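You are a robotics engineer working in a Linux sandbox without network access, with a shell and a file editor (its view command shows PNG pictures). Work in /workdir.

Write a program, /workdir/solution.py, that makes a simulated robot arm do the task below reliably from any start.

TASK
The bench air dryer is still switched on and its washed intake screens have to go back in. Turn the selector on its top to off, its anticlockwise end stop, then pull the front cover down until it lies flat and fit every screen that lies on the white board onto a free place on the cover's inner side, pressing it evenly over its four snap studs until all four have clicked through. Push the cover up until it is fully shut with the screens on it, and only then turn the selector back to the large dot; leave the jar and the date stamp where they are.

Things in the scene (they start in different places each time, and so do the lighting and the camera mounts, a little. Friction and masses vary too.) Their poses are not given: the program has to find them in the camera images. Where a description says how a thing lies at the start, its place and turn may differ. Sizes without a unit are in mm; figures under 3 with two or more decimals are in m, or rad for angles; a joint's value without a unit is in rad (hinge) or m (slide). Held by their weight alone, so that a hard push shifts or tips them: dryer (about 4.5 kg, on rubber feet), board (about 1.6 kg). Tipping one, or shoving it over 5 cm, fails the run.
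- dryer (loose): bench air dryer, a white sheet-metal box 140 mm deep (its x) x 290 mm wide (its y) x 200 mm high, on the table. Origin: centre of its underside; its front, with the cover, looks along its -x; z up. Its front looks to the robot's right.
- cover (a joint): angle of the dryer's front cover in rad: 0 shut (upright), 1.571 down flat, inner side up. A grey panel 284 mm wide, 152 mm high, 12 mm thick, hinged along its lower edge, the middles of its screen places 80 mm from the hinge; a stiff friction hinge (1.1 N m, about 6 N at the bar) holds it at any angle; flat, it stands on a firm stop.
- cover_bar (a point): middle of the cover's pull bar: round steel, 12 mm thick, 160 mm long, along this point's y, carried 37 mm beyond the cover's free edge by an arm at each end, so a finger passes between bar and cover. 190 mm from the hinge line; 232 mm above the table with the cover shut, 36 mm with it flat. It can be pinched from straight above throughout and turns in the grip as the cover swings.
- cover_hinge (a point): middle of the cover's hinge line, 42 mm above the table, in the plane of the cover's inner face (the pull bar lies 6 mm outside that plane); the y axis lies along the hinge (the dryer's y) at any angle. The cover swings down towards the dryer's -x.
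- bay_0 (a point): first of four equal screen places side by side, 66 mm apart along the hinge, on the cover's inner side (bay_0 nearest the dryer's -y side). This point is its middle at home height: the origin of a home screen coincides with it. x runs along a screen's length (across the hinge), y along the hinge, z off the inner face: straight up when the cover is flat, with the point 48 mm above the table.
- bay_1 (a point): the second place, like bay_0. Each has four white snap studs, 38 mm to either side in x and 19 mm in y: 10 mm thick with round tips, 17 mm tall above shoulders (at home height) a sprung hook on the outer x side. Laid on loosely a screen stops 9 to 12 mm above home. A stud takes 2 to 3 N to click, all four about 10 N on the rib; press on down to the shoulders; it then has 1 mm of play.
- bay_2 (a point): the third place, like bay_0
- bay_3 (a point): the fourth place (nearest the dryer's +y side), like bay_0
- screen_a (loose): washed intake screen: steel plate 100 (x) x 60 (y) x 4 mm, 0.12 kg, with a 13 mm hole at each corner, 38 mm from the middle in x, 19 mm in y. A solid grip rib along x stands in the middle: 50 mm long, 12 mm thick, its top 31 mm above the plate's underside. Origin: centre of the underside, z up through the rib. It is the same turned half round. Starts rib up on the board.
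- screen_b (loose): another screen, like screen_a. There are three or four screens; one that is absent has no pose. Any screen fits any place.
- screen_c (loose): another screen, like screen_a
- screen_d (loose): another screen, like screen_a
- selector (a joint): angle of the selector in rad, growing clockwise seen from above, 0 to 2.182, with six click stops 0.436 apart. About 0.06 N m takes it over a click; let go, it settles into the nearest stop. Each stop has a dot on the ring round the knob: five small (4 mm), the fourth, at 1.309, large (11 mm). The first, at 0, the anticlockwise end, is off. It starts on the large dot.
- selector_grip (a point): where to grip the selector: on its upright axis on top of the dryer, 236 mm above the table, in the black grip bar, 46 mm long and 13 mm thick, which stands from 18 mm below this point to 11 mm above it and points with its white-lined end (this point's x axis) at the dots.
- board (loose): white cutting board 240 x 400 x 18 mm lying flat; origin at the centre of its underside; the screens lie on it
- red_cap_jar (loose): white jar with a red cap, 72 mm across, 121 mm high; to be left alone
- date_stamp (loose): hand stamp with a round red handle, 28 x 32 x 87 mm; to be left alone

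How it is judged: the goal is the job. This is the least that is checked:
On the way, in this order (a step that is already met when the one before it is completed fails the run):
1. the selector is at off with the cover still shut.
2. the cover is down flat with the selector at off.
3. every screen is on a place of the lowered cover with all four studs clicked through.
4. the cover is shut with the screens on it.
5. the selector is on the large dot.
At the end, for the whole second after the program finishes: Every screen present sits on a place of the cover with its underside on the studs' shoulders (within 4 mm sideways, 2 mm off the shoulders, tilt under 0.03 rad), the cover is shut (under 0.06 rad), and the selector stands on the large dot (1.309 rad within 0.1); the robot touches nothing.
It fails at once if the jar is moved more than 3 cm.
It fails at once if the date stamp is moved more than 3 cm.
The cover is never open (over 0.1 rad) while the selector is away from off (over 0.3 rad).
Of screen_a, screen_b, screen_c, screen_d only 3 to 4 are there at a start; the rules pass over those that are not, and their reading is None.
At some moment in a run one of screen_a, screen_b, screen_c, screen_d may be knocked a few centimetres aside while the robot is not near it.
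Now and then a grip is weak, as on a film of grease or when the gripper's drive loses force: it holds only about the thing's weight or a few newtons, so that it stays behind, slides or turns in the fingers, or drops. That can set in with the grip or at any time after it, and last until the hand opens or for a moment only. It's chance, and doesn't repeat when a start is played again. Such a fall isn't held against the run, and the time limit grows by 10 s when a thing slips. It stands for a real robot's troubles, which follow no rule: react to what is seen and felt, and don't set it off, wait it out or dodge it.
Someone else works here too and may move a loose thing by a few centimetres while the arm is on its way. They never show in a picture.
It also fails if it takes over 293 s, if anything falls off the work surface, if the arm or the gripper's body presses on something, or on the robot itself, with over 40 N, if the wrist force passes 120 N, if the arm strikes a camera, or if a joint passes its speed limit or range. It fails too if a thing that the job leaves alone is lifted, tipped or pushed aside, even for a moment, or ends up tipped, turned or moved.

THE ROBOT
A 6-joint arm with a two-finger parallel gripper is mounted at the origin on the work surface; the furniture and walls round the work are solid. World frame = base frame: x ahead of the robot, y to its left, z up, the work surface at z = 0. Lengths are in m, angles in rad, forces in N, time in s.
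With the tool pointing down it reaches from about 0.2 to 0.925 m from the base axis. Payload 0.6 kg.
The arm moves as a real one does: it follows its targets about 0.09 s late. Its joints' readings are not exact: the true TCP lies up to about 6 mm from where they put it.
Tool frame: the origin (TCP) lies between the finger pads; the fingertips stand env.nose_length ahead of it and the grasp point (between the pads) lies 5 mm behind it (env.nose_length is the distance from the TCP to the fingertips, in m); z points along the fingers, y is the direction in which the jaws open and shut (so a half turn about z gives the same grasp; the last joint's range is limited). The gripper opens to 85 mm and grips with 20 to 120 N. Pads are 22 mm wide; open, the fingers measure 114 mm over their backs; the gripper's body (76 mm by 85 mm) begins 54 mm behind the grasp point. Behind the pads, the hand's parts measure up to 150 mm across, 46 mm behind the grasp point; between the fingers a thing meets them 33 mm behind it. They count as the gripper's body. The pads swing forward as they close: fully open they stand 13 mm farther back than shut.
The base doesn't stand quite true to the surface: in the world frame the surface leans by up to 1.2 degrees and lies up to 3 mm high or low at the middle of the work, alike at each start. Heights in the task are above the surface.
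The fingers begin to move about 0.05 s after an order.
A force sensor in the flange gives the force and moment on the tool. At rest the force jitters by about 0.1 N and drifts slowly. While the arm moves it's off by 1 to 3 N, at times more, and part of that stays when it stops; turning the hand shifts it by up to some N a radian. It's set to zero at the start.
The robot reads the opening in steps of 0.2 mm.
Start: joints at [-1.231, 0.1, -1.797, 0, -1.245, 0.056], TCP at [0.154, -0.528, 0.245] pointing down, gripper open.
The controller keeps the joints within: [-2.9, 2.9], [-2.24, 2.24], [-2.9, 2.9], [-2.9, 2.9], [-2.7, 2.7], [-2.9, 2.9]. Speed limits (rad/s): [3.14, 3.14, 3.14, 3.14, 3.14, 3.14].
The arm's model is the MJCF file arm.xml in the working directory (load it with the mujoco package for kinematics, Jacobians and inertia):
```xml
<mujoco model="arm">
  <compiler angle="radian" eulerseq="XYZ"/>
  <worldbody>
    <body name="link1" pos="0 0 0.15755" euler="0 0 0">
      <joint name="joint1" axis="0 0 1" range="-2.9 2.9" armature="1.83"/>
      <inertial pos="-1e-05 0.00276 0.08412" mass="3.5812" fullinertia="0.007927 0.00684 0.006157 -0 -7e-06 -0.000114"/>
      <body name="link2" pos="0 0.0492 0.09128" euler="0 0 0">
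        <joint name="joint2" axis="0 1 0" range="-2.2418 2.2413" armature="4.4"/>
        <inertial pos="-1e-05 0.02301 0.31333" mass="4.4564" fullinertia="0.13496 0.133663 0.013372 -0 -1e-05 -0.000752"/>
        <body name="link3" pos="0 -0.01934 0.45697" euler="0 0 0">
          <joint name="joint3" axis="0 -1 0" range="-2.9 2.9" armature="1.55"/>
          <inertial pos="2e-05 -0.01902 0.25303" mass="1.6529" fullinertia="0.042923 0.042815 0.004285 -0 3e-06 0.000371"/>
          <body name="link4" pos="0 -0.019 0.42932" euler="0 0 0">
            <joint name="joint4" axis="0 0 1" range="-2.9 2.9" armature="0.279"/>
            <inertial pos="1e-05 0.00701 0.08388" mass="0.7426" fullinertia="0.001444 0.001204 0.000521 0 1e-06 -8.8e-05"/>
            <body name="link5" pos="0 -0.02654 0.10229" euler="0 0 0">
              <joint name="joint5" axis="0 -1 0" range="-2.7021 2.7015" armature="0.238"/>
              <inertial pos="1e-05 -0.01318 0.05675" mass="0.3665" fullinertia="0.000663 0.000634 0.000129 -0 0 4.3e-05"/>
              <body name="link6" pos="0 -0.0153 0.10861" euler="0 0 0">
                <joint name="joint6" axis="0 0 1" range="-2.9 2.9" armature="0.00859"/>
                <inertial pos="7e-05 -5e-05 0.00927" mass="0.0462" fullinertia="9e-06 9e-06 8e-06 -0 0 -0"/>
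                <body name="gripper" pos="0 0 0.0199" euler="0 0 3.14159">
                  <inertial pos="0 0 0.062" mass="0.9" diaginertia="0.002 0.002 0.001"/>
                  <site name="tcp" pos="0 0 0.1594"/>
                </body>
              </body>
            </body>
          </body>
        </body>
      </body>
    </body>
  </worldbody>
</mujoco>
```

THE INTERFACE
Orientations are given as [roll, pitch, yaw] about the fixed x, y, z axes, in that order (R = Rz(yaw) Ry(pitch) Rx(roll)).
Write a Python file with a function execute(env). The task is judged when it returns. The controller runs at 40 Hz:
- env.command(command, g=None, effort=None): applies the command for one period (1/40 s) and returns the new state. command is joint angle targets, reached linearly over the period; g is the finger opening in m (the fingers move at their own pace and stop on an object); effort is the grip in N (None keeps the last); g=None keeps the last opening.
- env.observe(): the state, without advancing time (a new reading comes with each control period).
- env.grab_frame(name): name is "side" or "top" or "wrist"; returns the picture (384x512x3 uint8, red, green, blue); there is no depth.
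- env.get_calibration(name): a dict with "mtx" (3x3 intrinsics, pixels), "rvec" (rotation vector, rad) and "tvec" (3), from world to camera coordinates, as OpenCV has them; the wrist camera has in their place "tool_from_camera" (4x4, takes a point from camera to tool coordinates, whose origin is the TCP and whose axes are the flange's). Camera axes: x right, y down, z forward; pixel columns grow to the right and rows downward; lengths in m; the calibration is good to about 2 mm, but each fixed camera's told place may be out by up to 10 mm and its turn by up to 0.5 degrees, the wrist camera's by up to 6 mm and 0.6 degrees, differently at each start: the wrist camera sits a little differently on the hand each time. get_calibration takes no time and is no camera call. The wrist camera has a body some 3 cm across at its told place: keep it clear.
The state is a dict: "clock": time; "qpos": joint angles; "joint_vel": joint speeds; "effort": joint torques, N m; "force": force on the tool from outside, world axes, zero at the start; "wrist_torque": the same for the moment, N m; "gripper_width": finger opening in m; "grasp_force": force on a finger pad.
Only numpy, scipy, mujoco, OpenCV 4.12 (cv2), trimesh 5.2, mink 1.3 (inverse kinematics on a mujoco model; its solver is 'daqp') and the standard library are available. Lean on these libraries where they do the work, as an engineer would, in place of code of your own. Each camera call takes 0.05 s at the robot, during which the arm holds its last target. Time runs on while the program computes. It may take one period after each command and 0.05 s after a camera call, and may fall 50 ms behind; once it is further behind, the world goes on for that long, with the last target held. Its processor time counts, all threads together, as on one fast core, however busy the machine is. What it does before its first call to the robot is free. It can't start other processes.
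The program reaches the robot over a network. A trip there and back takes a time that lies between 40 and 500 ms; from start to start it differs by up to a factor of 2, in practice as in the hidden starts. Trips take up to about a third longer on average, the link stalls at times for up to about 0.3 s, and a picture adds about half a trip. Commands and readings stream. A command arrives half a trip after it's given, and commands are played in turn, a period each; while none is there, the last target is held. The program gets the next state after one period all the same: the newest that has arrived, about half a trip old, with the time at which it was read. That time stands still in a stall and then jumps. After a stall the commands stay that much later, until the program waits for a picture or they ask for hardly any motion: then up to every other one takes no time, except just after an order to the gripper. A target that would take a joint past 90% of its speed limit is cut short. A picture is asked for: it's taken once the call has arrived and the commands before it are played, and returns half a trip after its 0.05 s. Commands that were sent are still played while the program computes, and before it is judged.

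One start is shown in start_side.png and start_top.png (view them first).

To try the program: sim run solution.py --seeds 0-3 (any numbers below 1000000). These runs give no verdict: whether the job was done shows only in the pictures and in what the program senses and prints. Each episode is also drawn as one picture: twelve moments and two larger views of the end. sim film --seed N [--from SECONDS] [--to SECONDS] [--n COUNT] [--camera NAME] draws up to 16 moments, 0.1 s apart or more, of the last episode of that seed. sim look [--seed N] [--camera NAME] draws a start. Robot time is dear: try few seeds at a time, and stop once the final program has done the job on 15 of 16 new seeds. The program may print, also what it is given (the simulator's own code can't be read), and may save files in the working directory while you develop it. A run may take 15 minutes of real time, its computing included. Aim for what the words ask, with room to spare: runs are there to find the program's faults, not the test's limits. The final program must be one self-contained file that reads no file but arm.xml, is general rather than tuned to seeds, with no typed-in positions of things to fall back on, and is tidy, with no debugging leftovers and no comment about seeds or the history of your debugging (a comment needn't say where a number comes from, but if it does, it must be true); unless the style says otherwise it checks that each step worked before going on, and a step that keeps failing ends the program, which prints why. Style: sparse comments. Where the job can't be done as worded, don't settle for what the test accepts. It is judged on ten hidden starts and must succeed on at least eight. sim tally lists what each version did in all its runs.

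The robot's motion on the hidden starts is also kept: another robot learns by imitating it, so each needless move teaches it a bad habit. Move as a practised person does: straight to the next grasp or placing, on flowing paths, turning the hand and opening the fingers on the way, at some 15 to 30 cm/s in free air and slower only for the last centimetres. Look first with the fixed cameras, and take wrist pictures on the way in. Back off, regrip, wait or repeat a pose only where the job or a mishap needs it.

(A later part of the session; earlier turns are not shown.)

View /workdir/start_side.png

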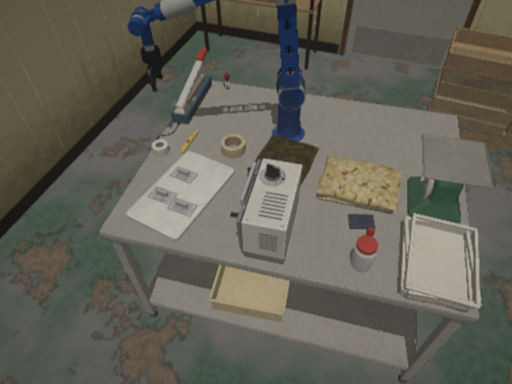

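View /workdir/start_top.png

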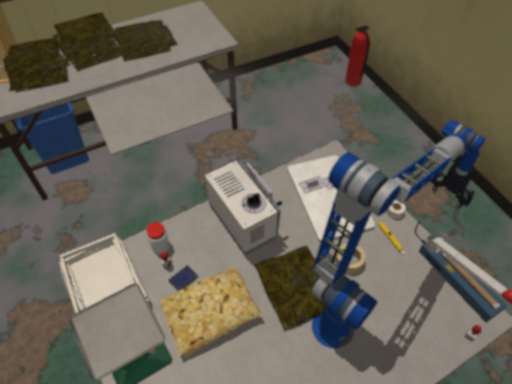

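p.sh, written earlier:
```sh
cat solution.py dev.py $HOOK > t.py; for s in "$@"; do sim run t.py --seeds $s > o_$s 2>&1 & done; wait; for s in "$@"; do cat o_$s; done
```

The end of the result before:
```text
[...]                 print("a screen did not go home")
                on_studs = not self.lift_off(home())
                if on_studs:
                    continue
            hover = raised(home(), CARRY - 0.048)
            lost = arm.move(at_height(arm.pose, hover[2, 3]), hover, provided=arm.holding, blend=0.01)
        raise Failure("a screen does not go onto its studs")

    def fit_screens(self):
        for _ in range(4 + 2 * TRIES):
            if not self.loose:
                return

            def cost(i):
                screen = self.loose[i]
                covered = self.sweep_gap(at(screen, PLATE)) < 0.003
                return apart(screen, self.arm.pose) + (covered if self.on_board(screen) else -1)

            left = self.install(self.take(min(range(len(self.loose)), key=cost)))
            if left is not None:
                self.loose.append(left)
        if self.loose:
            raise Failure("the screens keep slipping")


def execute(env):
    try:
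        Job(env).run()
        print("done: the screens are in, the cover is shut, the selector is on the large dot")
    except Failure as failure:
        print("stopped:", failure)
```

```bash
cd /workdir && cat -n solution.py | sed -n 1,470p
```

```bash
cd /workdir && cat -n solution.py | sed -n '471,$p'; cat p.sh; sim tally | tail -30
```

```text
     1	"""Switch the air dryer off, fit its intake screens to the cover, shut the cover, switch it on again."""
     2	import cv2
     3	import mujoco
     4	import numpy as np
     5	from numpy.linalg import inv, norm
     6	from scipy.spatial.transform import Rotation
     7	
     8	DT = 1 / 40
     9	LENS_K1 = 0.02  # radial distortion of the wrist lens
    10	TRIES = 5
    11	OPEN = 0.032
    12	CARRY = 0.088  # a carried screen's underside: above the studs and the fitted screens' ribs
    13	
    14	# In the dryer's frame
    15	KNOB = np.array([-0.018, 0.0687])
    16	OFF_HEADING = 1.091
    17	RUN_ANGLE = 1.309
    18	HINGE = np.array([-0.0725, 0, 0.042])
    19	# In the cover's frame: origin on the hinge, axes as the dryer's when the cover is flat
    20	SHUT, FLAT = 0.016, np.pi / 2
    21	BAYS = [np.array([-0.08, y, 0.006]) for y in (-0.099, -0.033, 0.033, 0.099)]
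    22	BAR = np.array([-0.19, 0, -0.006])
    23	HOLES = [np.array([x, y, 0]) for x in (-0.038, 0.038) for y in (-0.019, 0.019)]
    24	
    25	FLIP = np.diag([1.0, -1, -1, 1])  # tool frame <-> hand frame (the same, with z up)
    26	UP = np.array([0, 0, 1.0])
    27	CORNERS = np.array([(-1, -1, 0), (1, -1, 0), (1, 1, 0), (-1, 1, 0)])
    28	
    29	
    30	class Failure(Exception):
    31	    pass
    32	
    33	
    34	# ---------------------------------------------------------------- geometry
    35	
    36	def se3(v):
    37	    T = np.eye(4)
    38	    T[:3, :3] = cv2.Rodrigues(np.array(v[3:], float))[0]
    39	    T[:3, 3] = v[:3]
    40	    return T
    41	
    42	
    43	def frame(x, y, z, yaw=0.0):
    44	    return se3([x, y, z, 0, 0, yaw])
    45	
    46	
    47	def pitch(angle):
    48	    return se3([0, 0, 0, 0, angle, 0])
    49	
    50	
    51	def at(T, p):
    52	    return np.asarray(p, float) @ T[:3, :3].T + T[:3, 3]
    53	
    54	
    55	def unit(v):
    56	    return v / norm(v, axis=-1, keepdims=True)
    57	
    58	
    59	def heading(T):
    60	    return np.arctan2(T[1, 0], T[0, 0])
    61	
    62	
    63	def tilt(T):
    64	    return np.arccos(min(1.0, T[2, 2]))
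    65	
    66	
    67	def level(T):
    68	    return frame(*T[:3, 3], heading(T))
    69	
    70	
    71	def raised(T, dz):
    72	    return frame(0, 0, dz) @ T
    73	
    74	
    75	def at_height(T, z):
    76	    return raised(T, z - T[2, 3])
    77	
    78	
    79	def apart(A, B):
    80	    return norm(A[:2, 3] - B[:2, 3])
    81	
    82	
    83	def gap_to_box(points, centre, half):
    84	    return norm(np.maximum(abs(points[..., :2] - centre) - half, 0), axis=-1).min(-1)
    85	
    86	
    87	def patch(dx, dy):
    88	    return np.array([(x, y, 0) for x in np.linspace(-dx, dx, 9) for y in np.linspace(-dy, dy, 7)])
    89	
    90	
    91	# ---------------------------------------------------------------- edge models
    92	# One row per edge point: position, direction to the brighter side (zero if either may be), tangent.
    93	
    94	def edge(a, b, bright=(0, 0, 0), step=0.004):
    95	    a, b = np.array(a, float), np.array(b, float)
    96	    n = max(1, round(norm(b - a) / step))
    97	    points = a + np.outer((np.arange(n) + 0.5) / n, b - a)
    98	    return np.c_[points, np.tile(np.r_[bright, unit(b - a)], (n, 1))]
    99	
   100	
   101	def box(centre, dx, dy, inside, step=0.004):
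   102	    """Rectangle that is brighter inside (1), darker inside (-1) or either (0)."""
   103	    c = CORNERS * (dx / 2, dy / 2, 0) + centre
   104	    inward = inside * np.array([(1, 0, 0), (0, 1, 0), (-1, 0, 0), (0, -1, 0)])
   105	    return np.vstack([edge(c[i - 1], c[i], inward[i], step) for i in range(4)])
   106	
   107	
   108	def ring(centre, radius, inside, n=12, axis=UP, first=(1, 0, 0), span=2 * np.pi):
   109	    a = ((np.arange(n) + 0.5) / n - 0.5)[:, None] * span
   110	    out = np.cos(a) * first + np.sin(a) * np.cross(axis, first)
   111	    return np.c_[centre + radius * out, -inside * out, np.cross(out, axis)]
   112	
   113	
   114	def rod(a, b, radius, eye):
   115	    side = radius * unit(np.cross(b - a, a - eye))
   116	    return np.vstack([edge(a + side, b + side), edge(a - side, b - side)])
   117	
   118	
   119	def moved(T, model):
   120	    R = T[:3, :3].T
   121	    return np.c_[at(T, model[:, :3]), model[:, 3:6] @ R, model[:, 6:] @ R]
   122	
   123	
   124	def screen_model(contrast):
   125	    """Outline, holes and mesh of a screen, against a brighter ground (1) or any (0)."""
   126	    parts = [box(0.004 * UP, 0.1, 0.06, -contrast)] + [ring(hole + 0.004 * UP, 0.0065, contrast) for hole in HOLES]
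   127	    for sx, sy in ((-1, -1), (-1, 1), (1, -1), (1, 1)):
   128	        x = sx * 0.0245
   129	        parts.append(edge((x, sy * 0.009, 0.004), (x, sy * 0.027, 0.004), (-sx * contrast, 0, 0), 0.006))
   130	        parts += [edge((sx * x, sy * 0.0263, 0.004), (sx * (x + 0.009), sy * 0.0263, 0.004), (0, -sy * contrast, 0))
   131	                  for x in (0.002, 0.015)]
   132	    return np.vstack(parts)
   133	
   134	
   135	def hand_model():
   136	    """Outline of the open fingers and the palm as the wrist camera sees them, in the tool frame."""
   137	    sides_mm = [((8.4, 45.1, 0.4), (8.5, 49.9, 0.6), (1, 0, 0), 0.6),
   138	                ((6.6, 42.6, -1.4), (-8.6, 42.5, -2.0), (0, -1, 0), 1.0),
   139	                ((-11.7, 43.2, -6.5), (-11.4, 43.0, -28.7), (0, -1, 0), 1.4),
   140	                ((5.4, 32.5, -51.3), (4.4, 24.9, -59.9), (0, -1, 1), 1.0),
   141	                ((19.6, 7.1, -70.7), (19.4, 12.4, -70.4), (1, 0, 0), 0.4),
   142	                ((18.4, 12.9, -70.2), (17.5, 13.15, -70.9), (0, 1, 0), 0.25)]
   143	    right = np.vstack([edge(*side) for side in sides_mm]) * np.repeat((0.001, 1, 1), 3)
   144	    return np.vstack([right, right * np.tile((1, -1, 1), 3)])
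   145	
   146	
   147	def cover_model(eye, filled):
   148	    """The cover's edges as seen from `eye`, with screens on the bays `filled`."""
   149	    ends = [BAR + (0, y, 0) for y in (-0.08, 0.08)]
   150	    parts = [rod(BAR - (0, 0.072, 0), BAR + (0, 0.072, 0), 0.006, eye),
   151	             edge((-0.152, -0.138, 0), (-0.152, 0.138, 0))]
   152	    parts += [rod(end + (0.006, 0, 0), end + (0.034, 0, 0), 0.006, eye) for end in ends]
   153	    if eye[2] < 0.08:
   154	        return np.vstack(parts + [edge((-0.152, -0.138, -0.012), (-0.152, 0.138, -0.012))])
   155	    parts += [edge((-0.15, y, 0), (-0.01, y, 0)) for y in (-0.14, 0.14)]
   156	    for i, bay in enumerate(BAYS):
   157	        if i in filled:
   158	            parts.append(box(bay + 0.004 * UP, 0.1, 0.06, 0, 0.006))
   159	        else:
   160	            parts += [box(bay + (x, 0, -0.006), 0.006, 0.0405, -1, 0.006) for x in (-0.018, -0.006, 0.006, 0.018)]
   161	        for hole in HOLES:
   162	            foot = bay + hole
   163	            tip = foot + 0.012 * UP
   164	            ray = unit(tip - eye)
   165	            parts.append(ring(tip, 0.005, 1, 6, ray, unit(UP - ray[2] * ray), np.pi))
   166	            if i not in filled:
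   167	                parts.append(ring(foot, 0.008, 1, 7, UP, -unit(ray * (1, 1, 0)), np.pi))
   168	    return np.vstack(parts)
   169	
   170	
   171	DRYER = np.vstack([box(0.1985 * UP, 0.14, 0.29, 1, 0.006), ring(np.r_[KNOB, 0.2013], 0.0464, -1, 30)]
   172	                  + [box((0.012, -0.009 - 0.01608 * i, 0.2003), 0.0757, 0.0063, -1, 0.006) for i in range(7)])
   173	POINTER = np.vstack([edge((0.003, y, 0), (0.02, y, 0), (0, -np.sign(y), 0), 0.001) for y in (-0.0016, 0.0016)])
   174	BOARD = box(0.018 * UP, 0.24, 0.4, 1, 0.008)
   175	SCREEN_ON_WHITE = screen_model(1)
   176	SCREEN = screen_model(0)
   177	PLATE = patch(0.05, 0.03)
   178	ON_BENCH = [0.005, 0.005, 0.002, 0.001, 0.001, 0.05]  # doubt in the pose of a thing that stands level
   179	
   180	
   181	# ---------------------------------------------------------------- vision
   182	
   183	class View:
   184	    def __init__(self, image, K, camera_from_world, k1=0.0):
   185	        self.grey = cv2.GaussianBlur(image.astype(np.float32).mean(2), (0, 0), 0.7)
   186	        self.slope = np.dstack([cv2.Sobel(self.grey, -1, 1, 0), cv2.Sobel(self.grey, -1, 0, 1)])
   187	        self.clear = np.zeros(self.grey.shape, np.uint8)
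   188	        self.clear[3:-3, 3:-3] = 1
   189	        self.K, self.C, self.k1 = K, camera_from_world, k1
   190	        self.eye = inv(self.C)[:3, 3]
   191	
   192	    def project(self, points):
   193	        p = at(self.C, points)
   194	        p = p[..., :2] / np.maximum(p[..., 2:], 0.01)
   195	        p = p * (1 + self.k1 * np.minimum((p * p).sum(-1, keepdims=True), 2))
   196	        return p * np.diag(self.K)[:2] + self.K[:2, 2]
   197	
   198	    @staticmethod
   199	    def read(image, pixels):
   200	        return cv2.remap(image, pixels.astype(np.float32), None, cv2.INTER_LINEAR, borderMode=cv2.BORDER_REPLICATE)
   201	
   202	    def hide(self, polygon):
   203	        cv2.fillPoly(self.clear, [np.rint(polygon).astype(np.int32)], 0)
   204	
   205	    def hide_plate(self, pose, dx, dy):
   206	        self.hide(self.project(at(pose, CORNERS * (dx, dy, 0) + 0.003 * UP)))
   207	
   208	    def sees(self, points):
   209	        return self.read(self.clear, self.project(points)[None])[0] > 0
   210	
   211	    def normals(self, model):
   212	        u = self.project(model[:, :3])
   213	        t = self.project(model[:, :3] + 1e-4 * model[:, 6:]) - u
   214	        n = unit(np.c_[-t[:, 1], t[:, 0]] + 1e-12)
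   215	        side = ((self.project(model[:, :3] + 1e-4 * model[:, 3:6]) - u) * n).sum(1, keepdims=True)
   216	        return u, np.where(side < 0, -n, n)
   217	
   218	    def search(self, model, base, half, cell, turns, count=1, spacing=0.055):
   219	        """The best poses of a model within `half` of `base` in its xy plane, as (pose, score)."""
   220	        z, eye = np.median(model[:, 2]), at(inv(base), self.eye)
   221	        flat = eye + (model[:, :3] - eye) * ((z - eye[2]) / (model[:, 2:3] - eye[2]))
   222	        flat = np.c_[flat, model[:, 3:]]
   223	        k = int(norm(flat[:, :2], axis=1).max() / cell) + 2
   224	        nx, ny = (int(h / cell) for h in half)
   225	        x, y = np.meshgrid(np.arange(-nx - k, nx + k + 1) * cell, np.arange(-ny - k, ny + k + 1) * cell)
   226	        pixels = self.project(at(base, np.dstack([x, y, 0 * x + z])))
   227	        plane = cv2.GaussianBlur(np.log(self.read(self.grey, pixels) + 8), (0, 0), 0.8)
   228	        g = (cv2.Sobel(plane, -1, 1, 0) + 1j * cv2.Sobel(plane, -1, 0, 1)) / 8 * self.read(self.clear, pixels)
   229	        g /= abs(g) + 0.02
   230	        signed = model[:, 3:6].any(1)
   231	        channels = np.r_[[signed.any()] * 2, [not signed.all()] * 2]
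   232	
   233	        def split(direction, orientation):
   234	            return np.stack([direction.real, direction.imag, orientation.real, orientation.imag], -1)[..., channels]
   235	
   236	        field = np.ascontiguousarray(split(g, g * g / (abs(g) + 1e-6)), np.float32)
   237	        scores = []
   238	        for turn in turns:
   239	            m = moved(frame(0, 0, 0, turn), flat)
   240	            ij = np.rint(m[:, :2] / cell).astype(int) + k
   241	            template = np.zeros((2 * k + 1, 2 * k + 1, channels.sum()), np.float32)
   242	            weights = split(m[:, 3] + 1j * m[:, 4], (m[:, 7] - 1j * m[:, 6]) ** 2 * ~signed)
   243	            np.add.at(template, (ij[:, 1], ij[:, 0]), weights / len(m))
   244	            scores.append(cv2.matchTemplate(field, template, cv2.TM_CCORR))
   245	        best, which = np.max(scores, 0), np.argmax(scores, 0)
   246	        found = []
   247	        for _ in range(count):
   248	            _, score, _, (i, j) = cv2.minMaxLoc(best)
   249	            found.append((base @ frame((i - nx) * cell, (j - ny) * cell, 0, turns[which[j, i]]), score))
   250	            cv2.circle(best, (i, j), int(spacing / cell), -1, -1)
   251	        return found
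   252	
   253	    def edges(self, model, reach):
   254	        """Per model point: the picture's edge within `reach` pixels, its normal, and whether there is one."""
   255	        u, n = self.normals(model)
   256	        s = np.arange(-reach - 1, reach + 1.01, 0.5)
   257	        v = self.read(self.grey, u[:, None] + s[:, None] * n[:, None])
   258	        rise, s = v[:, 2:] - v[:, :-2], s[1:-1]
   259	        rise = np.where(model[:, 3:6].any(1, keepdims=True), rise, abs(rise))
   260	        contrast = rise / (v[:, 2:] + v[:, :-2] + 20)
   261	        peak = np.zeros_like(rise, bool)
   262	        peak[:, 1:-1] = (rise[:, 1:-1] >= rise[:, :-2]) & (rise[:, 1:-1] > rise[:, 2:])
   263	        k = (np.minimum(contrast, 0.12) * peak * np.exp(-0.5 * (s / reach) ** 2)).argmax(1).clip(1, len(s) - 2)
   264	        i = np.arange(len(u))
   265	        a, b, c = rise[i, k - 1], rise[i, k], rise[i, k + 1]
   266	        offset = s[k] + 0.25 * (a - c) / np.minimum(a - 2 * b + c, -1e-6)
   267	        seen = u + offset[:, None] * n
   268	        slope = self.read(self.slope, seen[None])[0]
   269	        aligned = abs((slope * n).sum(1)) > 0.88 * norm(slope, axis=1)
   270	        return seen, n, peak[i, k] & (contrast[i, k] > 0.02) & aligned
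   271	
   272	    def match(self, model, pose):
   273	        """The share of the model's visible points that lie on an edge."""
   274	        m = moved(pose, model)
   275	        visible = self.sees(m[:, :3])
   276	        seen, _, ok = self.edges(m, 2)
   277	        return (visible & ok & (norm(seen - self.project(m[:, :3]), axis=1) < 1.2)).sum() / max(visible.sum(), 30)
   278	
   279	    def fit(self, model, pose, sigma, reaches=(6, 4, 2, 2)):
   280	        """Refine a pose on the picture's edges; sigma is the doubt in its shift and turn."""
   281	        v, prior = np.zeros(6), 1 / np.square(sigma)
   282	        for reach in reaches:
   283	            m = moved(pose @ se3(v), model)
   284	            seen, n, ok = self.edges(m, reach)
   285	            ok &= self.sees(m[:, :3])
   286	
   287	            def error(*vs):
   288	                return ((self.project([at(pose @ se3(v), model[ok, :3]) for v in vs]) - seen[ok]) * n[ok]).sum(-1)
   289	
   290	            J = (error(*(v + 1e-6 * np.eye(6))) - error(v)).T / 1e-6
   291	            for _ in range(3):
   292	                e = error(v)[0]
   293	                w = 1 / (1 + (4 * e / reach) ** 2)
   294	                v = v - np.linalg.solve(J.T @ (J * w[:, None]) + np.diag(prior), J.T @ (w * e) + prior * v)
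   295	        pose = pose @ se3(v)
   296	        return pose, self.match(model, pose)
   297	
   298	    def overlap(self, a, b):
   299	        """Whether two screen poses claim the same part of the picture."""
   300	        eye, points = at(inv(a), self.eye), at(inv(a) @ b, PLATE)
   301	        points = eye + (points - eye) * eye[2] / (eye[2] - points[:, 2:])
   302	        return (abs(points[:, :2]) < (0.05, 0.03)).all(1).mean() > 0.25
   303	
   304	    def polish(self, model, fit, sigma, nudge, enough=0.8):
   305	        """Fit again from poses `nudge` away while that improves a poor match."""
   306	        steps = np.diag(nudge)[np.flatnonzero(nudge)]
   307	        while 0.33 < fit[1] < enough:
   308	            trial = best(self.fit(model, fit[0] @ se3(step), sigma, (4, 3, 2)) for step in [*steps, *-steps])
   309	            if trial[1] < fit[1] + 0.02:
   310	                break
   311	            fit = trial
   312	        return fit
   313	
   314	
   315	def best(fits):
   316	    return max(fits, key=lambda fit: fit[1])
   317	
   318	
   319	def calibrate_mount(image, K, told):
   320	    """The wrist camera's true place on the tool, from the outline of the open gripper."""
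   321	    view, model = View(image, K, inv(told), LENS_K1), hand_model()
   322	    grad = cv2.GaussianBlur(view.slope / (view.grey[..., None] + 20), (0, 0), 1.5)
   323	    steps = np.arange(-8, 9) * 0.001
   324	    shifts = np.stack(np.meshgrid(steps, steps, steps[::2]), -1).reshape(-1, 3)
   325	    score = view.read(grad, view.project(model[::2, :3] + shifts[:, None])) * view.normals(model[::2])[1]
   326	    hand, match = view.fit(model, frame(*shifts[score.sum((1, 2)).argmax()]), [0.004] * 6, (4, 3, 2, 2))
   327	    if match < 0.5:
   328	        raise Failure("the wrist camera does not show the open gripper")
   329	    return inv(hand) @ told
   330	
   331	
   332	# ---------------------------------------------------------------- arm
   333	
   334	class Arm:
   335	    """Moves the hand frame: origin at the TCP, z up, the jaws along y, the camera towards x."""
   336	
   337	    def __init__(self, env, model):
   338	        self.env, self.model, self.data = env, model, mujoco.MjData(model)
   339	        self.state = env.observe()
   340	        self.q = self.state["qpos"].copy()
   341	        self.pose = self.fk(self.q)
   342	        self.fresh = 0  # readings since the link last stalled
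   343	
   344	    def fk(self, q):
   345	        self.data.qpos[:] = q
   346	        mujoco.mj_kinematics(self.model, self.data)
   347	        T = np.eye(4)
   348	        T[:3, :3], T[:3, 3] = self.data.site_xmat[0].reshape(3, 3), self.data.site_xpos[0]
   349	        return T @ FLIP
   350	
   351	    def ik(self, goal):
   352	        q, J = self.q.copy(), np.zeros((6, 6))
   353	        for _ in range(20):
   354	            T = self.fk(q)
   355	            e = np.r_[goal[:3, 3] - T[:3, 3], cv2.Rodrigues(goal[:3, :3] @ T[:3, :3].T)[0].ravel()]
   356	            if abs(e).max() < 2e-5 and (abs(q) < self.model.jnt_range[:, 1] - 0.02).all():
   357	                return q
   358	            mujoco.mj_comPos(self.model, self.data)
   359	            mujoco.mj_jacSite(self.model, self.data, J[:3], J[3:], 0)
   360	            q += np.linalg.solve(J, e)
   361	        raise Failure(f"the place {goal[:3, 3].round(3)} is out of reach")
   362	
   363	    @property
   364	    def actual(self):
   365	        return self.fk(self.state["qpos"])
   366	
   367	    def step(self, pose, opening=None, effort=None):
   368	        self.q, self.pose = self.ik(pose), pose
   369	        clock = self.state["clock"]
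   370	        self.state = self.env.command(self.q, opening, effort)
   371	        self.fresh = self.fresh + 1 if self.state["clock"] > clock else 0
   372	
   373	    def hold(self, seconds, opening=None, effort=None):
   374	        for _ in range(round(seconds / DT)):
   375	            self.step(self.pose, opening, effort)
   376	
   377	    def settle(self):
   378	        """Hold until the delayed readings show the arm at rest at its target."""
   379	        still = 0
   380	        for _ in range(60):
   381	            self.step(self.pose)
   382	            still = still + 1 if abs(self.state["joint_vel"]).max() < 0.006 else 0
   383	            if still >= 3 and self.fresh >= 7:
   384	                return
   385	
   386	    def grip(self, effort):
   387	        """Close the fingers; true if they stop on a bar or rib about 12 mm thick."""
   388	        for _ in range(80):
   389	            self.step(self.pose, 0.0, effort)
   390	            if self.state["grasp_force"] > 0.6 * effort or self.state["gripper_width"] < 0.004:
   391	                break
   392	        return self.holding()
   393	
   394	    def holding(self):
   395	        return 0.007 < self.state["gripper_width"] < 0.018
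   396	
   397	    def release(self):
   398	        self.hold(0.25, OPEN)
   399	
   400	    def plan(self, poses, speed=0.28, slow=None, last=0.012, blend=0.04, accel=0.9):
   401	        """One pose per period along a path with rounded corners; its `last` stretch at speed `slow`."""
   402	        lever = 0.17
   403	        poses = np.array([self.pose, *poses])
   404	        angles = np.unwrap(Rotation.from_matrix(poses[:, :3, :3]).as_euler("xyz"), axis=0)
   405	        p = np.c_[poses[:, :3, 3], angles * lever]
   406	        p = p[np.r_[True, norm(np.diff(p, axis=0), axis=1) > 1e-5]]
   407	        if len(p) < 2:
   408	            return []
   409	        path, u = [p[:1]], np.linspace(0, 1, 12)[:, None]
   410	        for a, b, c in zip(p, p[1:], p[2:]):
   411	            enter, leave = (b + (e - b) * min(0.49, blend / norm(e - b)) for e in (a, c))
   412	            path.append((1 - u) ** 2 * enter + 2 * u * (1 - u) * b + u * u * leave)
   413	        path = np.vstack(path + [p[-1:]])
   414	        length = np.r_[0, np.cumsum(norm(np.diff(path, axis=0), axis=1))]
   415	        s, ds = np.linspace(0, length[-1], int(length[-1] / 0.002) + 3, retstep=True)
   416	        path = np.array([np.interp(s, length, c) for c in path.T]).T
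   417	        bend = np.r_[0, norm(np.diff(path, 2, axis=0), axis=1) / ds ** 2, 0]
   418	        v2 = np.minimum(speed ** 2, 1.5 * accel / (bend + 1e-6))
   419	        if slow:
   420	            v2[s > s[-1] - last] = slow ** 2
   421	        v2[[0, -1]] = 0
   422	        v = np.sqrt((v2 + 2 * accel * abs(s[:, None] - s)).min(1))
   423	        t = np.r_[0, np.cumsum(2 * ds / (v[1:] + v[:-1]))]
   424	        ticks = np.arange(-3, t[-1] / DT + 5) * DT
   425	        path = np.array([np.convolve(np.interp(ticks, t, c), np.ones(5) / 5, "valid") for c in path.T]).T
   426	        poses = np.tile(np.eye(4), (len(path), 1, 1))
   427	        poses[:, :3, :3] = Rotation.from_euler("xyz", path[:, 3:] / lever).as_matrix()
   428	        poses[:, :3, 3] = path[:, :3]
   429	        return poses
   430	
   431	    def move(self, *poses, opening=None, provided=None, **limits):
   432	        """Follow the poses; if `provided` stops being true, stop and return where the hand then was."""
   433	        for pose in self.plan(poses, **limits):
   434	            previous = self.pose
   435	            self.step(pose, opening)
   436	            if provided and not provided():
   437	                where, stride = self.actual, pose[:3, 3] - previous[:3, 3]
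   438	                for share in (0.75, 0.5, 0.25):
   439	                    self.step(frame(*share * stride) @ self.pose)
   440	                return where
   441	        return None
   442	
   443	
   444	# ---------------------------------------------------------------- the job
   445	
   446	class Job:
   447	    def __init__(self, env):
   448	        self.env = env
   449	        self.arm = Arm(env, mujoco.MjModel.from_xml_path("arm.xml"))
   450	        self.angle = SHUT  # of the cover
   451	        self.filled = []  # bays, in the order of filling
   452	        self.loose = []
   453	        self.zero = np.zeros(3)
   454	        wrist = env.get_calibration("wrist")
   455	        start = env.observe()["clock"]
   456	        side_image, wrist_image = env.grab_frame("side"), env.grab_frame("wrist")
   457	        self.lag = (env.observe()["clock"] - start) / 3 + 0.09
   458	        self.K = wrist["mtx"]
   459	        self.mount = calibrate_mount(wrist_image, self.K, wrist["tool_from_camera"])
   460	        side = env.get_calibration("side")
   461	        self.survey(View(side_image, side["mtx"], se3([*side["tvec"], *side["rvec"]])))
   462	
   463	    def run(self):
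   464	        self.find_screens()
   465	        self.clear_sweep(0.008)
   466	        self.check_screens(self.turn_selector(0.0))
   467	        if self.clear_sweep(0.002):
   468	            self.look_at_cover()
   469	        self.swing_cover(FLAT)
   470	        for _ in range(TRIES):
```

```text
   471	            self.fit_screens()
   472	            self.look_at_cover(along=max(0, BAYS[self.filled[-1]][1] + 0.015))  # with the last screen in view
   473	            if not self.loose:
   474	                break
   475	        else:
   476	            raise Failure("a screen does not stay on its studs")
   477	        self.swing_cover(SHUT)
   478	        self.turn_selector(RUN_ANGLE)
   479	
   480	    # ---- seeing
   481	
   482	    def survey(self, view):
   483	        """Rough poses of the dryer and the board from a fixed camera."""
   484	        dryer, score = view.search(DRYER, frame(0.55, 0, 0, np.pi / 2), (0.45, 0.25), 0.004,
   485	                                   np.arange(-0.6, 0.61, 0.06))[0]
   486	        if score < 0.4:
   487	            raise Failure("the dryer is not to be seen")
   488	        self.dryer = view.fit(DRYER, dryer, ON_BENCH, (2, 2))[0]
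   489	        self.board, score = view.search(BOARD, self.dryer @ frame(-0.4, 0, 0), (0.22, 0.25), 0.005,
   490	                                        np.arange(-0.81, 0.82, 0.03))[0]
   491	        if score < 0.35:
   492	            raise Failure("the board is not to be seen")
   493	
   494	    def find_screens(self):
   495	        """Look at the board from above, on the way to the dryer."""
   496	        for height in (0.31, 0.36):
   497	            self.travel(self.board @ frame(0.025, 0, height, np.pi))
   498	            view = self.look()
   499	            board = view.search(BOARD, self.board, (0.05, 0.05), 0.003, np.arange(-0.08, 0.09, 0.02))[0][0]
   500	            board, match = view.fit(BOARD, board, ON_BENCH)
   501	            if match > 0.4:
   502	                # Most of the fixed camera's error at the board is there at the dryer too.
   503	                self.dryer = frame(*0.7 * (board - self.board)[:2, 3], 0) @ self.dryer
   504	                self.board = level(board)
   505	            self.loose = self.see_screens(view, self.board, (0.115, 0.18), 0.96)[:4]
   506	            if len(self.loose) >= 3:
   507	                return
   508	        raise Failure("fewer than three screens are to be seen on the board")
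   509	
   510	    def look(self):
   511	        self.arm.hold(0.15)
   512	        image = self.env.grab_frame("wrist")
   513	        self.arm.state = self.env.observe()
   514	        self.zero = self.arm.state["force"]  # pictures are taken at rest, in free air
   515	        tool = self.arm.actual @ FLIP
   516	        view = View(image, self.K, inv(tool @ self.mount), LENS_K1)
   517	        for side in (-1, 1):
   518	            tip = view.project(at(tool, (0.008, side * self.arm.state["gripper_width"] / 2, 0.013)))
   519	            finger = [(-3, -4), (25, -4), (48, 36), (92, 43), (300, 170), (-50, 170), (-50, 103), (0, 103)]
   520	            view.hide(tip + np.multiply(finger, (side, 1)))
   521	        return view
   522	
   523	    def force(self):
   524	        return self.arm.state["force"] - self.zero
   525	
   526	    def cover(self, angle=None):
   527	        return self.dryer @ frame(*HINGE) @ pitch(FLAT - (self.angle if angle is None else angle))
   528	
   529	    def cover_edges(self, view, pose):
   530	        return cover_model(at(inv(pose), view.eye), self.filled)
   531	
   532	    def see_dryer(self, view):
   533	        """Update the dryer's pose from its top."""
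   534	        knob = frame(*KNOB, 0.2)
   535	        model = moved(inv(knob), DRYER)
   536	        before = self.dryer @ knob
   537	        found = view.search(DRYER, self.dryer, (0.07, 0.07), 0.0025, np.arange(-0.24, 0.25, 0.04), 3, 0.008)
   538	        sigma = [0.01, 0.01, 0.005, 0.002, 0.002, 0.05]
   539	        fit = best(view.fit(model, pose @ knob, sigma) for pose, _ in found)
   540	        pose, match = view.polish(model, fit, sigma, (0.005, 0.005, 0, 0, 0, 0.035))
   541	        if match < 0.5:
   542	            raise Failure("the dryer's top is not where it was")
   543	        self.dryer = level(pose) @ inv(knob)
   544	
   545	    def see_selector(self, view):
   546	        """The stop at which the selector stands, or None if its white line does not show."""
   547	        pose, score = view.search(POINTER, self.dryer @ frame(*KNOB, 0.247, OFF_HEADING), (0.003, 0.003), 0.0007,
   548	                                  -np.arange(-0.2, 2.4, 0.04))[0]
   549	        if score < 0.65:
   550	            return None
   551	        return 0.4363 * round((OFF_HEADING - heading(inv(self.dryer) @ pose)) / 0.4363)
   552	
   553	    def see_cover_angle(self, view):
   554	        angles = np.arange(0, FLAT + 0.004, FLAT / 200)
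   555	        models = [self.cover_edges(view, self.cover(a)) for a in angles[::10]]
   556	        scores = [view.match(models[round(i / 10)], self.cover(a)) for i, a in enumerate(angles)]
   557	        scores = np.convolve(np.pad(scores, 1, "edge"), (0.25, 0.5, 0.25), "valid")
   558	        # Shadows and the cover's rim mimic the bar, so a cover thought shut needs clear evidence against it.
   559	        shut = scores[angles < 0.04].max() >= (0.55 if self.angle == SHUT else 1) * scores.max()
   560	        return SHUT if shut else angles[scores.argmax()]
   561	
   562	    def see_lowered_cover(self, view, scan=False, slack=0.05):
   563	        """Update the dryer's pose and the cover's angle from the cover's inner side."""
   564	        before = self.cover()
   565	        middle = frame(BAYS[0][0], 0, 0)
   566	        # Fitted screens hide the features that give the cover's height, so that is kept from before.
   567	        sigma = [0.005, 0.005, 0.0001 if self.filled else 0.002, 0.003, 0.03 if scan else 0.002, 0.03]
   568	
   569	        def fit(start):
   570	            model = self.cover_edges(view, start)
   571	            pose, match = view.fit(model, start, sigma)
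   572	            explained = match * view.sees(at(pose, model[:, :3])).sum()
   573	            return pose, explained * (1 - apart(pose @ middle, before @ middle)), match
   574	
   575	        found = view.search(moved(inv(middle), self.cover_edges(view, before)), before @ middle, (0.05, 0.05),
   576	                            0.0025, np.arange(-0.16, 0.17, 0.04), 3, 0.012)
   577	        starts = [before] + [pose @ inv(middle) for pose, _ in found]
   578	        if scan:
   579	            starts.append(self.cover(self.see_cover_angle(view)))
   580	        first = best(map(fit, starts))
   581	        # The bays repeat, so a fit that is one bay off looks nearly as good.
   582	        pose, _, match = best([first] + [fit(first[0] @ frame(0, dy, 0)) for dy in (-0.066, 0.066)])
   583	        angle = FLAT - np.arcsin(np.clip(-pose[2, 0], -1, 1))
   584	        if match < 0.35:
   585	            raise Failure("the cover is not where it was")
   586	        self.angle = FLAT if angle > FLAT - slack else angle
   587	        yaw = np.arctan2(-pose[0, 1], pose[1, 1])
   588	        in_dryer = HINGE + (pitch(FLAT - self.angle) @ middle)[:3, 3]
   589	        self.dryer = frame(*(pose @ middle)[:3, 3], yaw) @ frame(*-in_dryer)
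   590	        if self.angle == FLAT:
   591	            self.check_seats(view, pose)
   592	
   593	    def check_seats(self, view, cover):
   594	        """Count a fitted screen as loose again if the picture does not show it home."""
   595	        for i in list(self.filled):
   596	            home = cover @ frame(*BAYS[i])
   597	            if view.sees(at(home, SCREEN[:, :3])).mean() < 0.5:
   598	                continue
   599	            sigma = [0.002, 0.002, 0.001, 0.003, 0.003, 0.02]
   600	            fit = view.fit(SCREEN, home, sigma, (3, 2, 2))
   601	            seated = view.polish(SCREEN, fit, sigma, (0.0015, 0.0015, 0, 0, 0, 0), 0.65)[1]
   602	            sigma = [0.001, 0.001, 0.002, 0.03, 0.03, 0.02]
   603	            pose, proud = best(view.fit(SCREEN, home @ frame(0, 0, z) @ pitch(a), sigma, (3, 2, 2))
   604	                               for z, a in ((0.01, 0), (0.005, 0.12), (0.005, -0.12)))
   605	            if seated < 0.3 or (proud > seated + 0.2 and at(inv(home) @ pose, HOLES)[:, 2].max() > 0.006):
   606	                print("a screen is not home on its studs")
   607	                self.filled.remove(i)
   608	                self.loose.append(raised(home, 0.01))
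   609	
   610	    def see_screens(self, view, near, half, turn=1.6, fallen=False):
   611	        """The loose screens within `half` of the pose `near`; fallen ones may lie at any height and tilt."""
   612	        floor, turns = self.dryer[2, 3], np.arange(-turn, turn + 0.01, 0.08)
   613	        count = 6 if max(half) > 0.1 else 3
   614	        flat = [0.005, 0.005, 0.002, 0.004, 0.004, 0.08], (0.003, 0.003, 0, 0, 0, 0.06)
   615	        free = [0.005, 0.005, 0.01, 0.15, 0.15, 0.08], (0.003, 0.003, 0.008, 0.2, 0.15, 0)
   616	        tries = [(SCREEN_ON_WHITE, 0.018, flat), (SCREEN, 0.018, flat)]
   617	        if fallen:
   618	            tries += [(SCREEN, 0, flat), (SCREEN, 0.015, free), (SCREEN, 0.04, free), (SCREEN, 0.06, free)]
   619	        taken = [self.cover() @ frame(*BAYS[i]) for i in self.filled]
   620	        fits = []
   621	        for model, z, (sigma, nudge) in tries:
   622	            for start, _ in view.search(model, at_height(level(near), floor + z), half, 0.002, turns, count, 0.03):
   623	                if any(apart(start, pose) < 0.02 and match > 0.8 for pose, match in fits):
   624	                    continue
   625	                fit = view.fit(SCREEN, start, sigma, (6, 4, 3, 2))
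   626	                if view.sees(at(fit[0], SCREEN[:, :3])).mean() > 0.5:
   627	                    pose, match = view.polish(SCREEN, fit, sigma, nudge)
   628	                    if all(norm((pose - bay)[:3, 3]) > 0.012 for bay in taken):
   629	                        fits.append((pose, match - 0.05 * (sigma is free[0])))
   630	        if fallen and fits and best(fits)[1] < 0.75:
   631	            rough = level(best(fits)[0])
   632	            ray = (rough[:3, 3] - view.eye) / (rough[2, 3] - view.eye[2])
   633	            starts = [frame(*ray * (floor + z - rough[2, 3])) @ rough @ se3([0, 0, 0, roll, nod, 0])
   634	                      for z in (0.025, 0.045, 0.065, 0.08) for roll in (-0.4, 0, 0.4) for nod in (-0.35, 0, 0.35)]
   635	            fit = best(view.fit(SCREEN, start, free[0], (8, 6, 4, 3, 2)) for start in starts)
   636	            pose, match = view.polish(SCREEN, fit, *free)
   637	            if all(norm((pose - bay)[:3, 3]) > 0.012 for bay in taken):
   638	                fits.append((pose, match - 0.05))
   639	        screens = []
   640	        for pose, match in sorted(fits, key=lambda fit: -fit[1]):
   641	            if match > (0.5 if fallen else 0.45) and not any(view.overlap(pose, other) for other in screens):
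   642	                screens.append(pose if tilt(pose) > 0.07 else level(pose))
   643	        return screens
   644	
   645	    def see_screen(self, view, near, reach, fallen=False):
   646	        screens = [] if fallen else self.see_screens(view, near, (0.012, 0.012), 0.16)
   647	        screens = screens or self.see_screens(view, near, (reach, reach), fallen=fallen)
   648	        return min(screens, key=lambda screen: apart(screen, near), default=None)
   649	
   650	    def see_held(self, view, held):
   651	        """The carried screen's pose in the hand frame, or None; hides it in the view."""
   652	        hand = self.arm.actual
   653	        sigma = [0.003, 0.001, 0.003, 0.005, 0.05, 0.008]
   654	        pose, match = view.fit(SCREEN, hand @ held, sigma, (5, 3, 2, 2))
   655	        if match < 0.6:
   656	            rib = frame(0, 0, 0.02)
   657	            starts = [hand @ frame(dx, 0, dz) @ held @ rib @ pitch(a) @ inv(rib) for dx in (-0.004, 0, 0.004)
   658	                      for dz in (0, -0.005, -0.01, -0.015) for a in (-0.3, -0.15, 0, 0.15, 0.3)]
   659	            slipped = best(view.fit(SCREEN, start, sigma, (6, 3, 2)) for start in starts)
   660	            if slipped[1] > match + 0.2:
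   661	                pose, match = slipped
   662	        view.hide_plate(pose, 0.052, 0.032)
   663	        pose = inv(hand) @ pose
   664	        if match < 0.4:
   665	            return None
   666	        return pose if tilt(pose) > 0.06 else level(pose)
   667	
   668	    def check_screens(self, view):
   669	        """Update the screens in front of the cover from a picture taken above the dryer."""
   670	        for i, expected in enumerate(self.loose):
   671	            if self.sweep_gap(at(expected, PLATE)) < 0.05:
   672	                screen = self.see_screen(view, expected, 0.04)
   673	                if screen is not None:
   674	                    self.loose[i] = screen
   675	
   676	    # ---- moving
   677	
   678	    def travel(self, goal, height=0.0):
   679	        """Take the open hand to a pose, at `height` or more on the way and round the dryer's front."""
   680	        here, blend = self.arm.pose, 0.03
   681	        z = max(height, min(here[2, 3], goal[2, 3]))
   682	        route = [here] + [at_height(pose, z) for pose in (here, goal) if pose[2, 3] < z - 0.002] + [goal]
   683	        (x0, _, z0), (x1, _, z1) = at(inv(self.dryer), [here[:3, 3], goal[:3, 3]])
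   684	        if max(z0, z1) > 0.27 and min(z0, z1) < 0.25 and min(x0, x1) < -0.2 < max(x0, x1):
   685	            a, b = (np.r_[pose[:3, 3], heading(pose)] for pose in (here, goal))
   686	            corner = at_height(frame(*a + (b - a) * (x0 + 0.2) / (x0 - x1)), max(a[2], b[2]))
   687	            route.insert(len(route) - 1 if z1 > z0 else 1, corner)
   688	            blend = 0.06
   689	        self.arm.move(*route[1:], opening=OPEN, blend=blend)
   690	
   691	    def grasp(self, pose, depth, effort):
   692	        """Lower the open fingers `depth` round a bar or rib and close them; backs off if that goes wrong."""
   693	        arm = self.arm
   694	        landed = arm.move(pose @ frame(0, 0, depth + 0.012), pose, opening=OPEN, blend=0.015, last=depth,
   695	                          slow=min(0.06, 0.012 / self.lag), provided=lambda: self.force()[2] < 10)
   696	        if landed is None:
   697	            if arm.grip(effort) and norm(self.force()) < 22:
   698	                return True
   699	            arm.release()
   700	        print("the fingers missed their grip")
   701	        arm.move(pose @ frame(0, 0, depth + 0.012))
   702	        return False
   703	
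   704	    # ---- selector
   705	
   706	    def on_knob(self, angle, z=0.243):
   707	        return self.dryer @ frame(*KNOB, z, OFF_HEADING - angle + np.pi)
   708	
   709	    def on_bar(self, angle, above=0.004, along=0.02):
   710	        return frame(*at(self.cover(angle), BAR + (0, along, 0)) + above * UP, heading(self.dryer) - np.pi / 2)
   711	
   712	    def turn_selector(self, goal):
   713	        """Gives the picture that shows the selector at its goal."""
   714	        arm, angle = self.arm, RUN_ANGLE - goal
   715	        for attempt in range(TRIES + 1):
< truncated lines 246-314 >
...  784	            if felt and goal == SHUT:  # the picture at the selector confirms it
   785	                return
   786	            self.look_at_cover(0.05 if felt or goal == SHUT else 0.025)
   787	            if self.angle == goal:
   788	                return
   789	        raise Failure("the cover does not swing to its end")
   790	
   791	    # ---- screens
   792	
   793	    def sweep_gap(self, points):
   794	        """Distance from points on the bench to the lowered cover and its bar."""
   795	        p = at(inv(self.cover(FLAT)), points)
   796	        return np.minimum(gap_to_box(p, (-0.076, 0), (0.076, 0.142)), gap_to_box(p, (-0.17, 0), (0.026, 0.086)))
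   797	
   798	    def in_the_way(self, screen, margin):
   799	        rib, fingers = at(screen, patch(0.025, 0.006)), at(screen, patch(0.011, 0.031))
   800	        hand = gap_to_box(at(inv(self.on_bar(FLAT)), rib), (0, 0), (0.012, 0.031))
   801	        return min(self.sweep_gap(rib), self.sweep_gap(fingers), hand) < margin
   802	
   803	    def free_place(self, near):
   804	        """The nearest place on the board that is clear of the cover and of the other screens."""
   805	        yaw = heading(self.board)
   806	        places = [frame(*at(self.board, (x, y, 0))[:2], self.dryer[2, 3] + 0.018, yaw)
   807	                  for x in np.arange(-0.08, 0.081, 0.01) for y in np.arange(-0.18, 0.181, 0.01)]
   808	        for place in sorted(places, key=lambda place: apart(place, near)):
   809	            plate = at(place, PLATE)
   810	            if (self.sweep_gap(plate) > 0.015 and not self.in_the_way(place, 0.02)
   811	                    and all(gap_to_box(at(inv(other), plate), (0, 0), (0.05, 0.03)) > 0.014 for other in self.loose)):
   812	                return place
   813	        raise Failure("the board has no free place for a screen")
   814	
   815	    def facing_out(self, screen):
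   816	        """Of a screen's two equal poses, the one that keeps the camera away from the dryer."""
   817	        outward = heading(self.dryer) + np.pi + 0.25
   818	        return screen if np.cos(heading(screen) - outward) > 0 else screen @ frame(0, 0, 0, np.pi)
   819	
   820	    def inspect(self, expected):
   821	        """Look at a screen from just above; gives its pose, or None if it is not there."""
   822	        fallen = not self.on_board(expected)
   823	        hover = self.facing_out(level(expected)) @ frame(0 if fallen else -0.015, 0, 0.08 if fallen else 0.07)
   824	        over_cover = self.angle > 1 and min(self.sweep_gap(p[None, :3, 3]) for p in (self.arm.pose, hover)) < 0.03
   825	        self.travel(hover, max(0.11 if over_cover else 0.08, hover[2, 3] if fallen else 0))
   826	        return self.see_screen(self.look(), expected, 0.065, fallen)
   827	
   828	    def carry(self, screen, goal, sag=0.0):
   829	        """Lift the gripped screen and take the hand to `goal`; gives the place of a drop, else None."""
   830	        start, via = self.arm.pose, []
   831	        if self.angle == FLAT and screen[2, 3] < 0.03 and self.sweep_gap(at(screen, PLATE)) < 0.003:
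   832	            out = -self.dryer[:3, 0]
   833	            slide = next(d for d in np.arange(0, 0.2, 0.005) if self.sweep_gap(at(screen, PLATE) + d * out) > 0.006)
   834	            via = [raised(start, 0.003), frame(*slide * out + 0.003 * UP) @ start]
   835	            self.arm.move(*via, speed=0.08, blend=0.003)
   836	            start = via[-1]
   837	        z = max(self.dryer[2, 3] + (CARRY if self.angle == FLAT else 0.058) + 0.021 + sag, start[2, 3] + 0.01)
   838	        via = [at_height(start, z + 0.004)] + ([at_height(goal, z)] if goal[2, 3] < z - 0.01 else [])
   839	        return self.arm.move(*via, goal, provided=self.arm.holding, blend=0.02, speed=0.25,
   840	                             slow=0.06 if len(via) > 1 else None)
   841	
   842	    def put_down(self, screen, place, sag=0.0):
   843	        """Lay the gripped screen, hanging `sag` lower than it was gripped, on the board; gives its pose."""
   844	        place = self.facing_out(place)
   845	        lost = self.carry(screen, place @ frame(0, 0, 0.0215 + sag), sag)
   846	        self.arm.release()
   847	        return place if lost is None else self.fell(lost)
   848	
   849	    def find_fallen(self, near):
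   850	        """Look from higher up for a screen that is not where it should be."""
   851	        local = at(inv(self.dryer), near[:3, 3])
   852	        for dx, dy in ((0, 0), (0, 0.07), (0, -0.07), (-0.1, 0)):
   853	            spot = self.dryer @ frame(min(local[0] + dx, -0.17), local[1] + dy, 0.19, np.pi)
   854	            self.travel(spot, 0.12)
   855	            view = self.look()
   856	            for other in self.loose:
   857	                view.hide_plate(other, 0.04, 0.02)
   858	            screen = self.see_screen(view, spot, 0.11, fallen=True)
   859	            if screen is not None:
   860	                return screen
   861	        raise Failure("a screen is lost, or does not lie rib up")
   862	
   863	    def on_board(self, screen):
   864	        return (tilt(screen) < 0.05 and abs(screen[2, 3] - self.dryer[2, 3] - 0.018) < 0.008
   865	                and (abs(at(inv(self.board), screen[:3, 3])[:2]) < (0.11, 0.19)).all())
   866	
   867	    def take(self, index):
   868	        """Grip a screen by its rib; gives its pose."""
   869	        expected = self.loose.pop(index)
   870	        for _ in range(TRIES + 2):
   871	            screen = self.inspect(expected)
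   872	            if screen is None:
   873	                expected = self.find_fallen(expected)
   874	                continue
   875	            for i, other in enumerate(self.loose):
   876	                if apart(other, screen) < min(0.045, apart(expected, screen)):
   877	                    self.loose[i] = expected
   878	            shift, expected = apart(screen, expected), self.facing_out(screen)
   879	            if shift > 0.03 and not self.on_board(screen):
   880	                continue  # a tilted screen is measured well only from straight above
   881	            if self.grasp(expected @ frame(0, 0, 0.021), 0.024, 60):
   882	                return expected
   883	        raise Failure("a screen cannot be gripped")
   884	
   885	    def fell(self, hand):
   886	        """Where to look for a screen that left the fingers with the hand at this pose."""
   887	        print("a screen slipped from the fingers")
   888	        x, y, _ = at(inv(self.dryer), hand[:3, 3])
   889	        return self.dryer @ frame(min(x, -0.155), y, 0.055, heading(inv(self.dryer) @ hand))
   890	
   891	    def clear_sweep(self, margin):
   892	        """Move aside the screens on which the cover would come down; true if there were any."""
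   893	        for count in range(2 * TRIES):
   894	            blocking = [i for i, screen in enumerate(self.loose) if self.in_the_way(screen, margin)]
   895	            if not blocking:
   896	                return count > 0
   897	            screen = self.take(min(blocking, key=lambda i: apart(self.loose[i], self.arm.pose)))
   898	            self.loose.append(self.put_down(screen, self.free_place(screen)))
   899	        raise Failure("the cover's way cannot be cleared")
   900	
   901	    def press(self, home, slack=0.0):
   902	        """Press the held screen down to the hand pose `home`; true if it reaches the shoulders.
   903	
   904	        `slack` is how far it has slid out of the fingers, and so may slide back.
   905	        """
   906	        arm = self.arm
   907	        if (arm.pose - home)[2, 3] > 0.018:
   908	            arm.move(raised(home, min(0.028, (arm.pose - home)[2, 3])), raised(home, 0.017), speed=0.12, blend=0.01)
   909	        else:
   910	            arm.move(at_height(home, arm.pose[2, 3]), speed=0.05)
   911	        height = (arm.pose - home)[2, 3]
   912	
   913	        # A screen meets the hooks 12 mm or less above home and clicks through at about 6 mm.
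   914	        def gap():
   915	            return (arm.actual - home)[2, 3]
   916	
   917	        def blocked():
   918	            return norm(self.force()[:2]) > 16 or self.force()[2] > (10 if gap() > 0.013 else 28)
   919	
   920	        while height > -0.002 and self.force()[2] < 20:
   921	            if blocked():
   922	                return False
   923	            height -= DT * np.clip(0.005 / self.lag, 0.008, 0.025)
   924	            arm.step(raised(home, height))
   925	        while True:
   926	            arm.settle()
   927	            if gap() < 0.0045 and self.force()[2] > 15.5:
   928	                return arm.holding()
   929	            if blocked() or height < -0.012 - slack:
   930	                return False
   931	            height -= np.clip((20 - self.force()[2]) / 7000, 0.001, 0.0025)
   932	            arm.move(raised(home, height))
   933	            arm.hold(self.lag - 0.1)
   934	
   935	    def lift_off(self, home):
   936	        """Raise a screen that did not go home; false, and back down, if a hook has caught it."""
   937	        arm, low = self.arm, self.arm.actual[2, 3]
   938	        if low > home[2, 3] + 0.012:
   939	            return True
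   940	        arm.move(at_height(arm.pose, low + 0.005))
   941	        arm.hold(self.lag)
   942	        if self.force()[2] > -7:
   943	            return True
   944	        arm.move(at_height(arm.pose, low))
   945	        arm.hold(self.lag)
   946	        return False
   947	
   948	    def choose_bay(self, screen):
   949	        """The nearest free bay; of four screens the last gets a middle one, where the cover shows best."""
   950	        free = {i: apart(self.cover() @ frame(*BAYS[i]), screen) for i in range(4) if i not in self.filled}
   951	        middle = free.keys() & {1, 2}
   952	        if len(free) > 1 and len(self.loose) + 1 == len(free) and len(middle) == 1 and min(free.values()) > 0.01:
   953	            del free[middle.pop()]
   954	        return min(free, key=free.get)
   955	
   956	    def install(self, screen):
   957	        """Take the gripped screen to a free bay and press it home; gives its pose if it ends up loose."""
   958	        arm, held = self.arm, frame(0, 0, -0.021)
   959	        bay = self.choose_bay(screen)
   960	
   961	        def home():
   962	            return self.cover() @ frame(*BAYS[bay], np.pi) @ inv(held)
   963	
   964	        offset = inv(home()) @ arm.pose
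   965	        on_studs = norm(offset[:2, 3]) < 0.004 and offset[2, 3] < 0.015 and abs(heading(offset)) < 0.08
   966	        lost = None if on_studs else self.carry(screen, raised(home(), CARRY - 0.048))
   967	        for _ in range(TRIES):
   968	            if not on_studs:
   969	                view = None if lost is not None else self.look()
   970	                held = self.see_held(view, held) if view and arm.holding() else None
   971	                if held is None:
   972	                    arm.release()
   973	                    return self.fell(arm.pose if lost is None else lost)
   974	                if tilt(held) > 0.2:
   975	                    print("a screen turned in the fingers")
   976	                    sag = -at(held, PLATE)[:, 2].min() - 0.021
   977	                    return self.put_down(arm.pose @ held, self.free_place(arm.pose), sag)
   978	                before = home()
   979	                self.see_lowered_cover(view)
   980	            if on_studs or apart(home(), before) < 0.015:
   981	                if self.press(home(), max(0, -0.021 - held[2, 3])):
   982	                    arm.move(raised(arm.pose, 0.0005 + (arm.actual - arm.pose)[2, 3]))
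   983	                    arm.release()
   984	                    self.filled.append(bay)
   985	                    return None
   986	                print("a screen did not go home")
   987	                on_studs = not self.lift_off(home())
   988	                if on_studs:
   989	                    continue
   990	            hover = raised(home(), CARRY - 0.048)
   991	            lost = arm.move(at_height(arm.pose, hover[2, 3]), hover, provided=arm.holding, blend=0.01)
   992	        raise Failure("a screen does not go onto its studs")
   993	
   994	    def fit_screens(self):
   995	        for _ in range(4 + 2 * TRIES):
   996	            if not self.loose:
   997	                return
   998	
   999	            def cost(i):
  1000	                screen = self.loose[i]
  1001	                covered = self.sweep_gap(at(screen, PLATE)) < 0.003
  1002	                return apart(screen, self.arm.pose) + (covered if self.on_board(screen) else -1)
  1003	
  1004	            left = self.install(self.take(min(range(len(self.loose)), key=cost)))
  1005	            if left is not None:
  1006	                self.loose.append(left)
  1007	        if self.loose:
  1008	            raise Failure("the screens keep slipping")
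  1009	
  1010	
  1011	def execute(env):
  1012	    try:
  1013	        Job(env).run()
  1014	        print("done: the screens are in, the cover is shut, the selector is on the large dot")
  1015	    except Failure as failure:
  1016	        print("stopped:", failure)
cat solution.py dev.py $HOOK > t.py; for s in "$@"; do sim run t.py --seeds $s > o_$s 2>&1 & done; wait; for s in "$@"; do cat o_$s; done
versions 1-1: 1 runs
version 2, grab.py: 7 runs, on seeds 1-7; peak wrist force 0 N, highest fall 0 mm, largest shift of a thing to be left alone 0 mm
version 3, e1.py: 1 runs, on seeds 0; peak wrist force 2 N, highest fall 0 mm, largest shift of a thing to be left alone 0 mm
version 4, e2.py: 4 runs, on seeds 0-3; peak wrist force 2 N, highest fall 0 mm, largest shift of a thing to be left alone 0 mm
version 5, e3.py: 2 runs, on seeds 1-2; peak wrist force 18 N, highest fall 0 mm, largest shift of a thing to be left alone 0 mm
version 6, t.py: 1 runs, on seeds 2; peak wrist force 29 N, highest fall 0 mm, largest shift of a thing to be left alone 0 mm
version 7, t.py: 4 runs, on seeds 0-1,3-4; peak wrist force 31 N, highest fall 0 mm, largest shift of a thing to be left alone 0 mm
version 8, t.py: 4 runs, on seeds 9,11,23,25; peak wrist force 45 N, highest fall 676 mm, largest shift of a thing to be left alone 0 mm
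version 9, t.py: 4 runs, on seeds 9,11,23,25; peak wrist force 46 N, highest fall 0 mm, largest shift of a thing to be left alone 0 mm
version 10, t.py: 4 runs, on seeds 10,17,25,36; peak wrist force 24 N, highest fall 0 mm, largest shift of a thing to be left alone 0 mm
version 11, t.py: 4 runs, on seeds 0,2,4,36; peak wrist force 48 N, highest fall 53 mm, largest shift of a thing to be left alone 0 mm
version 12, t.py: 3 runs, on seeds 0,2,4; peak wrist force 53 N, highest fall 54 mm, largest shift of a thing to be left alone 0 mm
version 13, t.py: 4 runs, on seeds 2,9,14,26; peak wrist force 19 N, highest fall 10 mm, largest shift of a thing to be left alone 0 mm
The program as it stands hasn't run.
```

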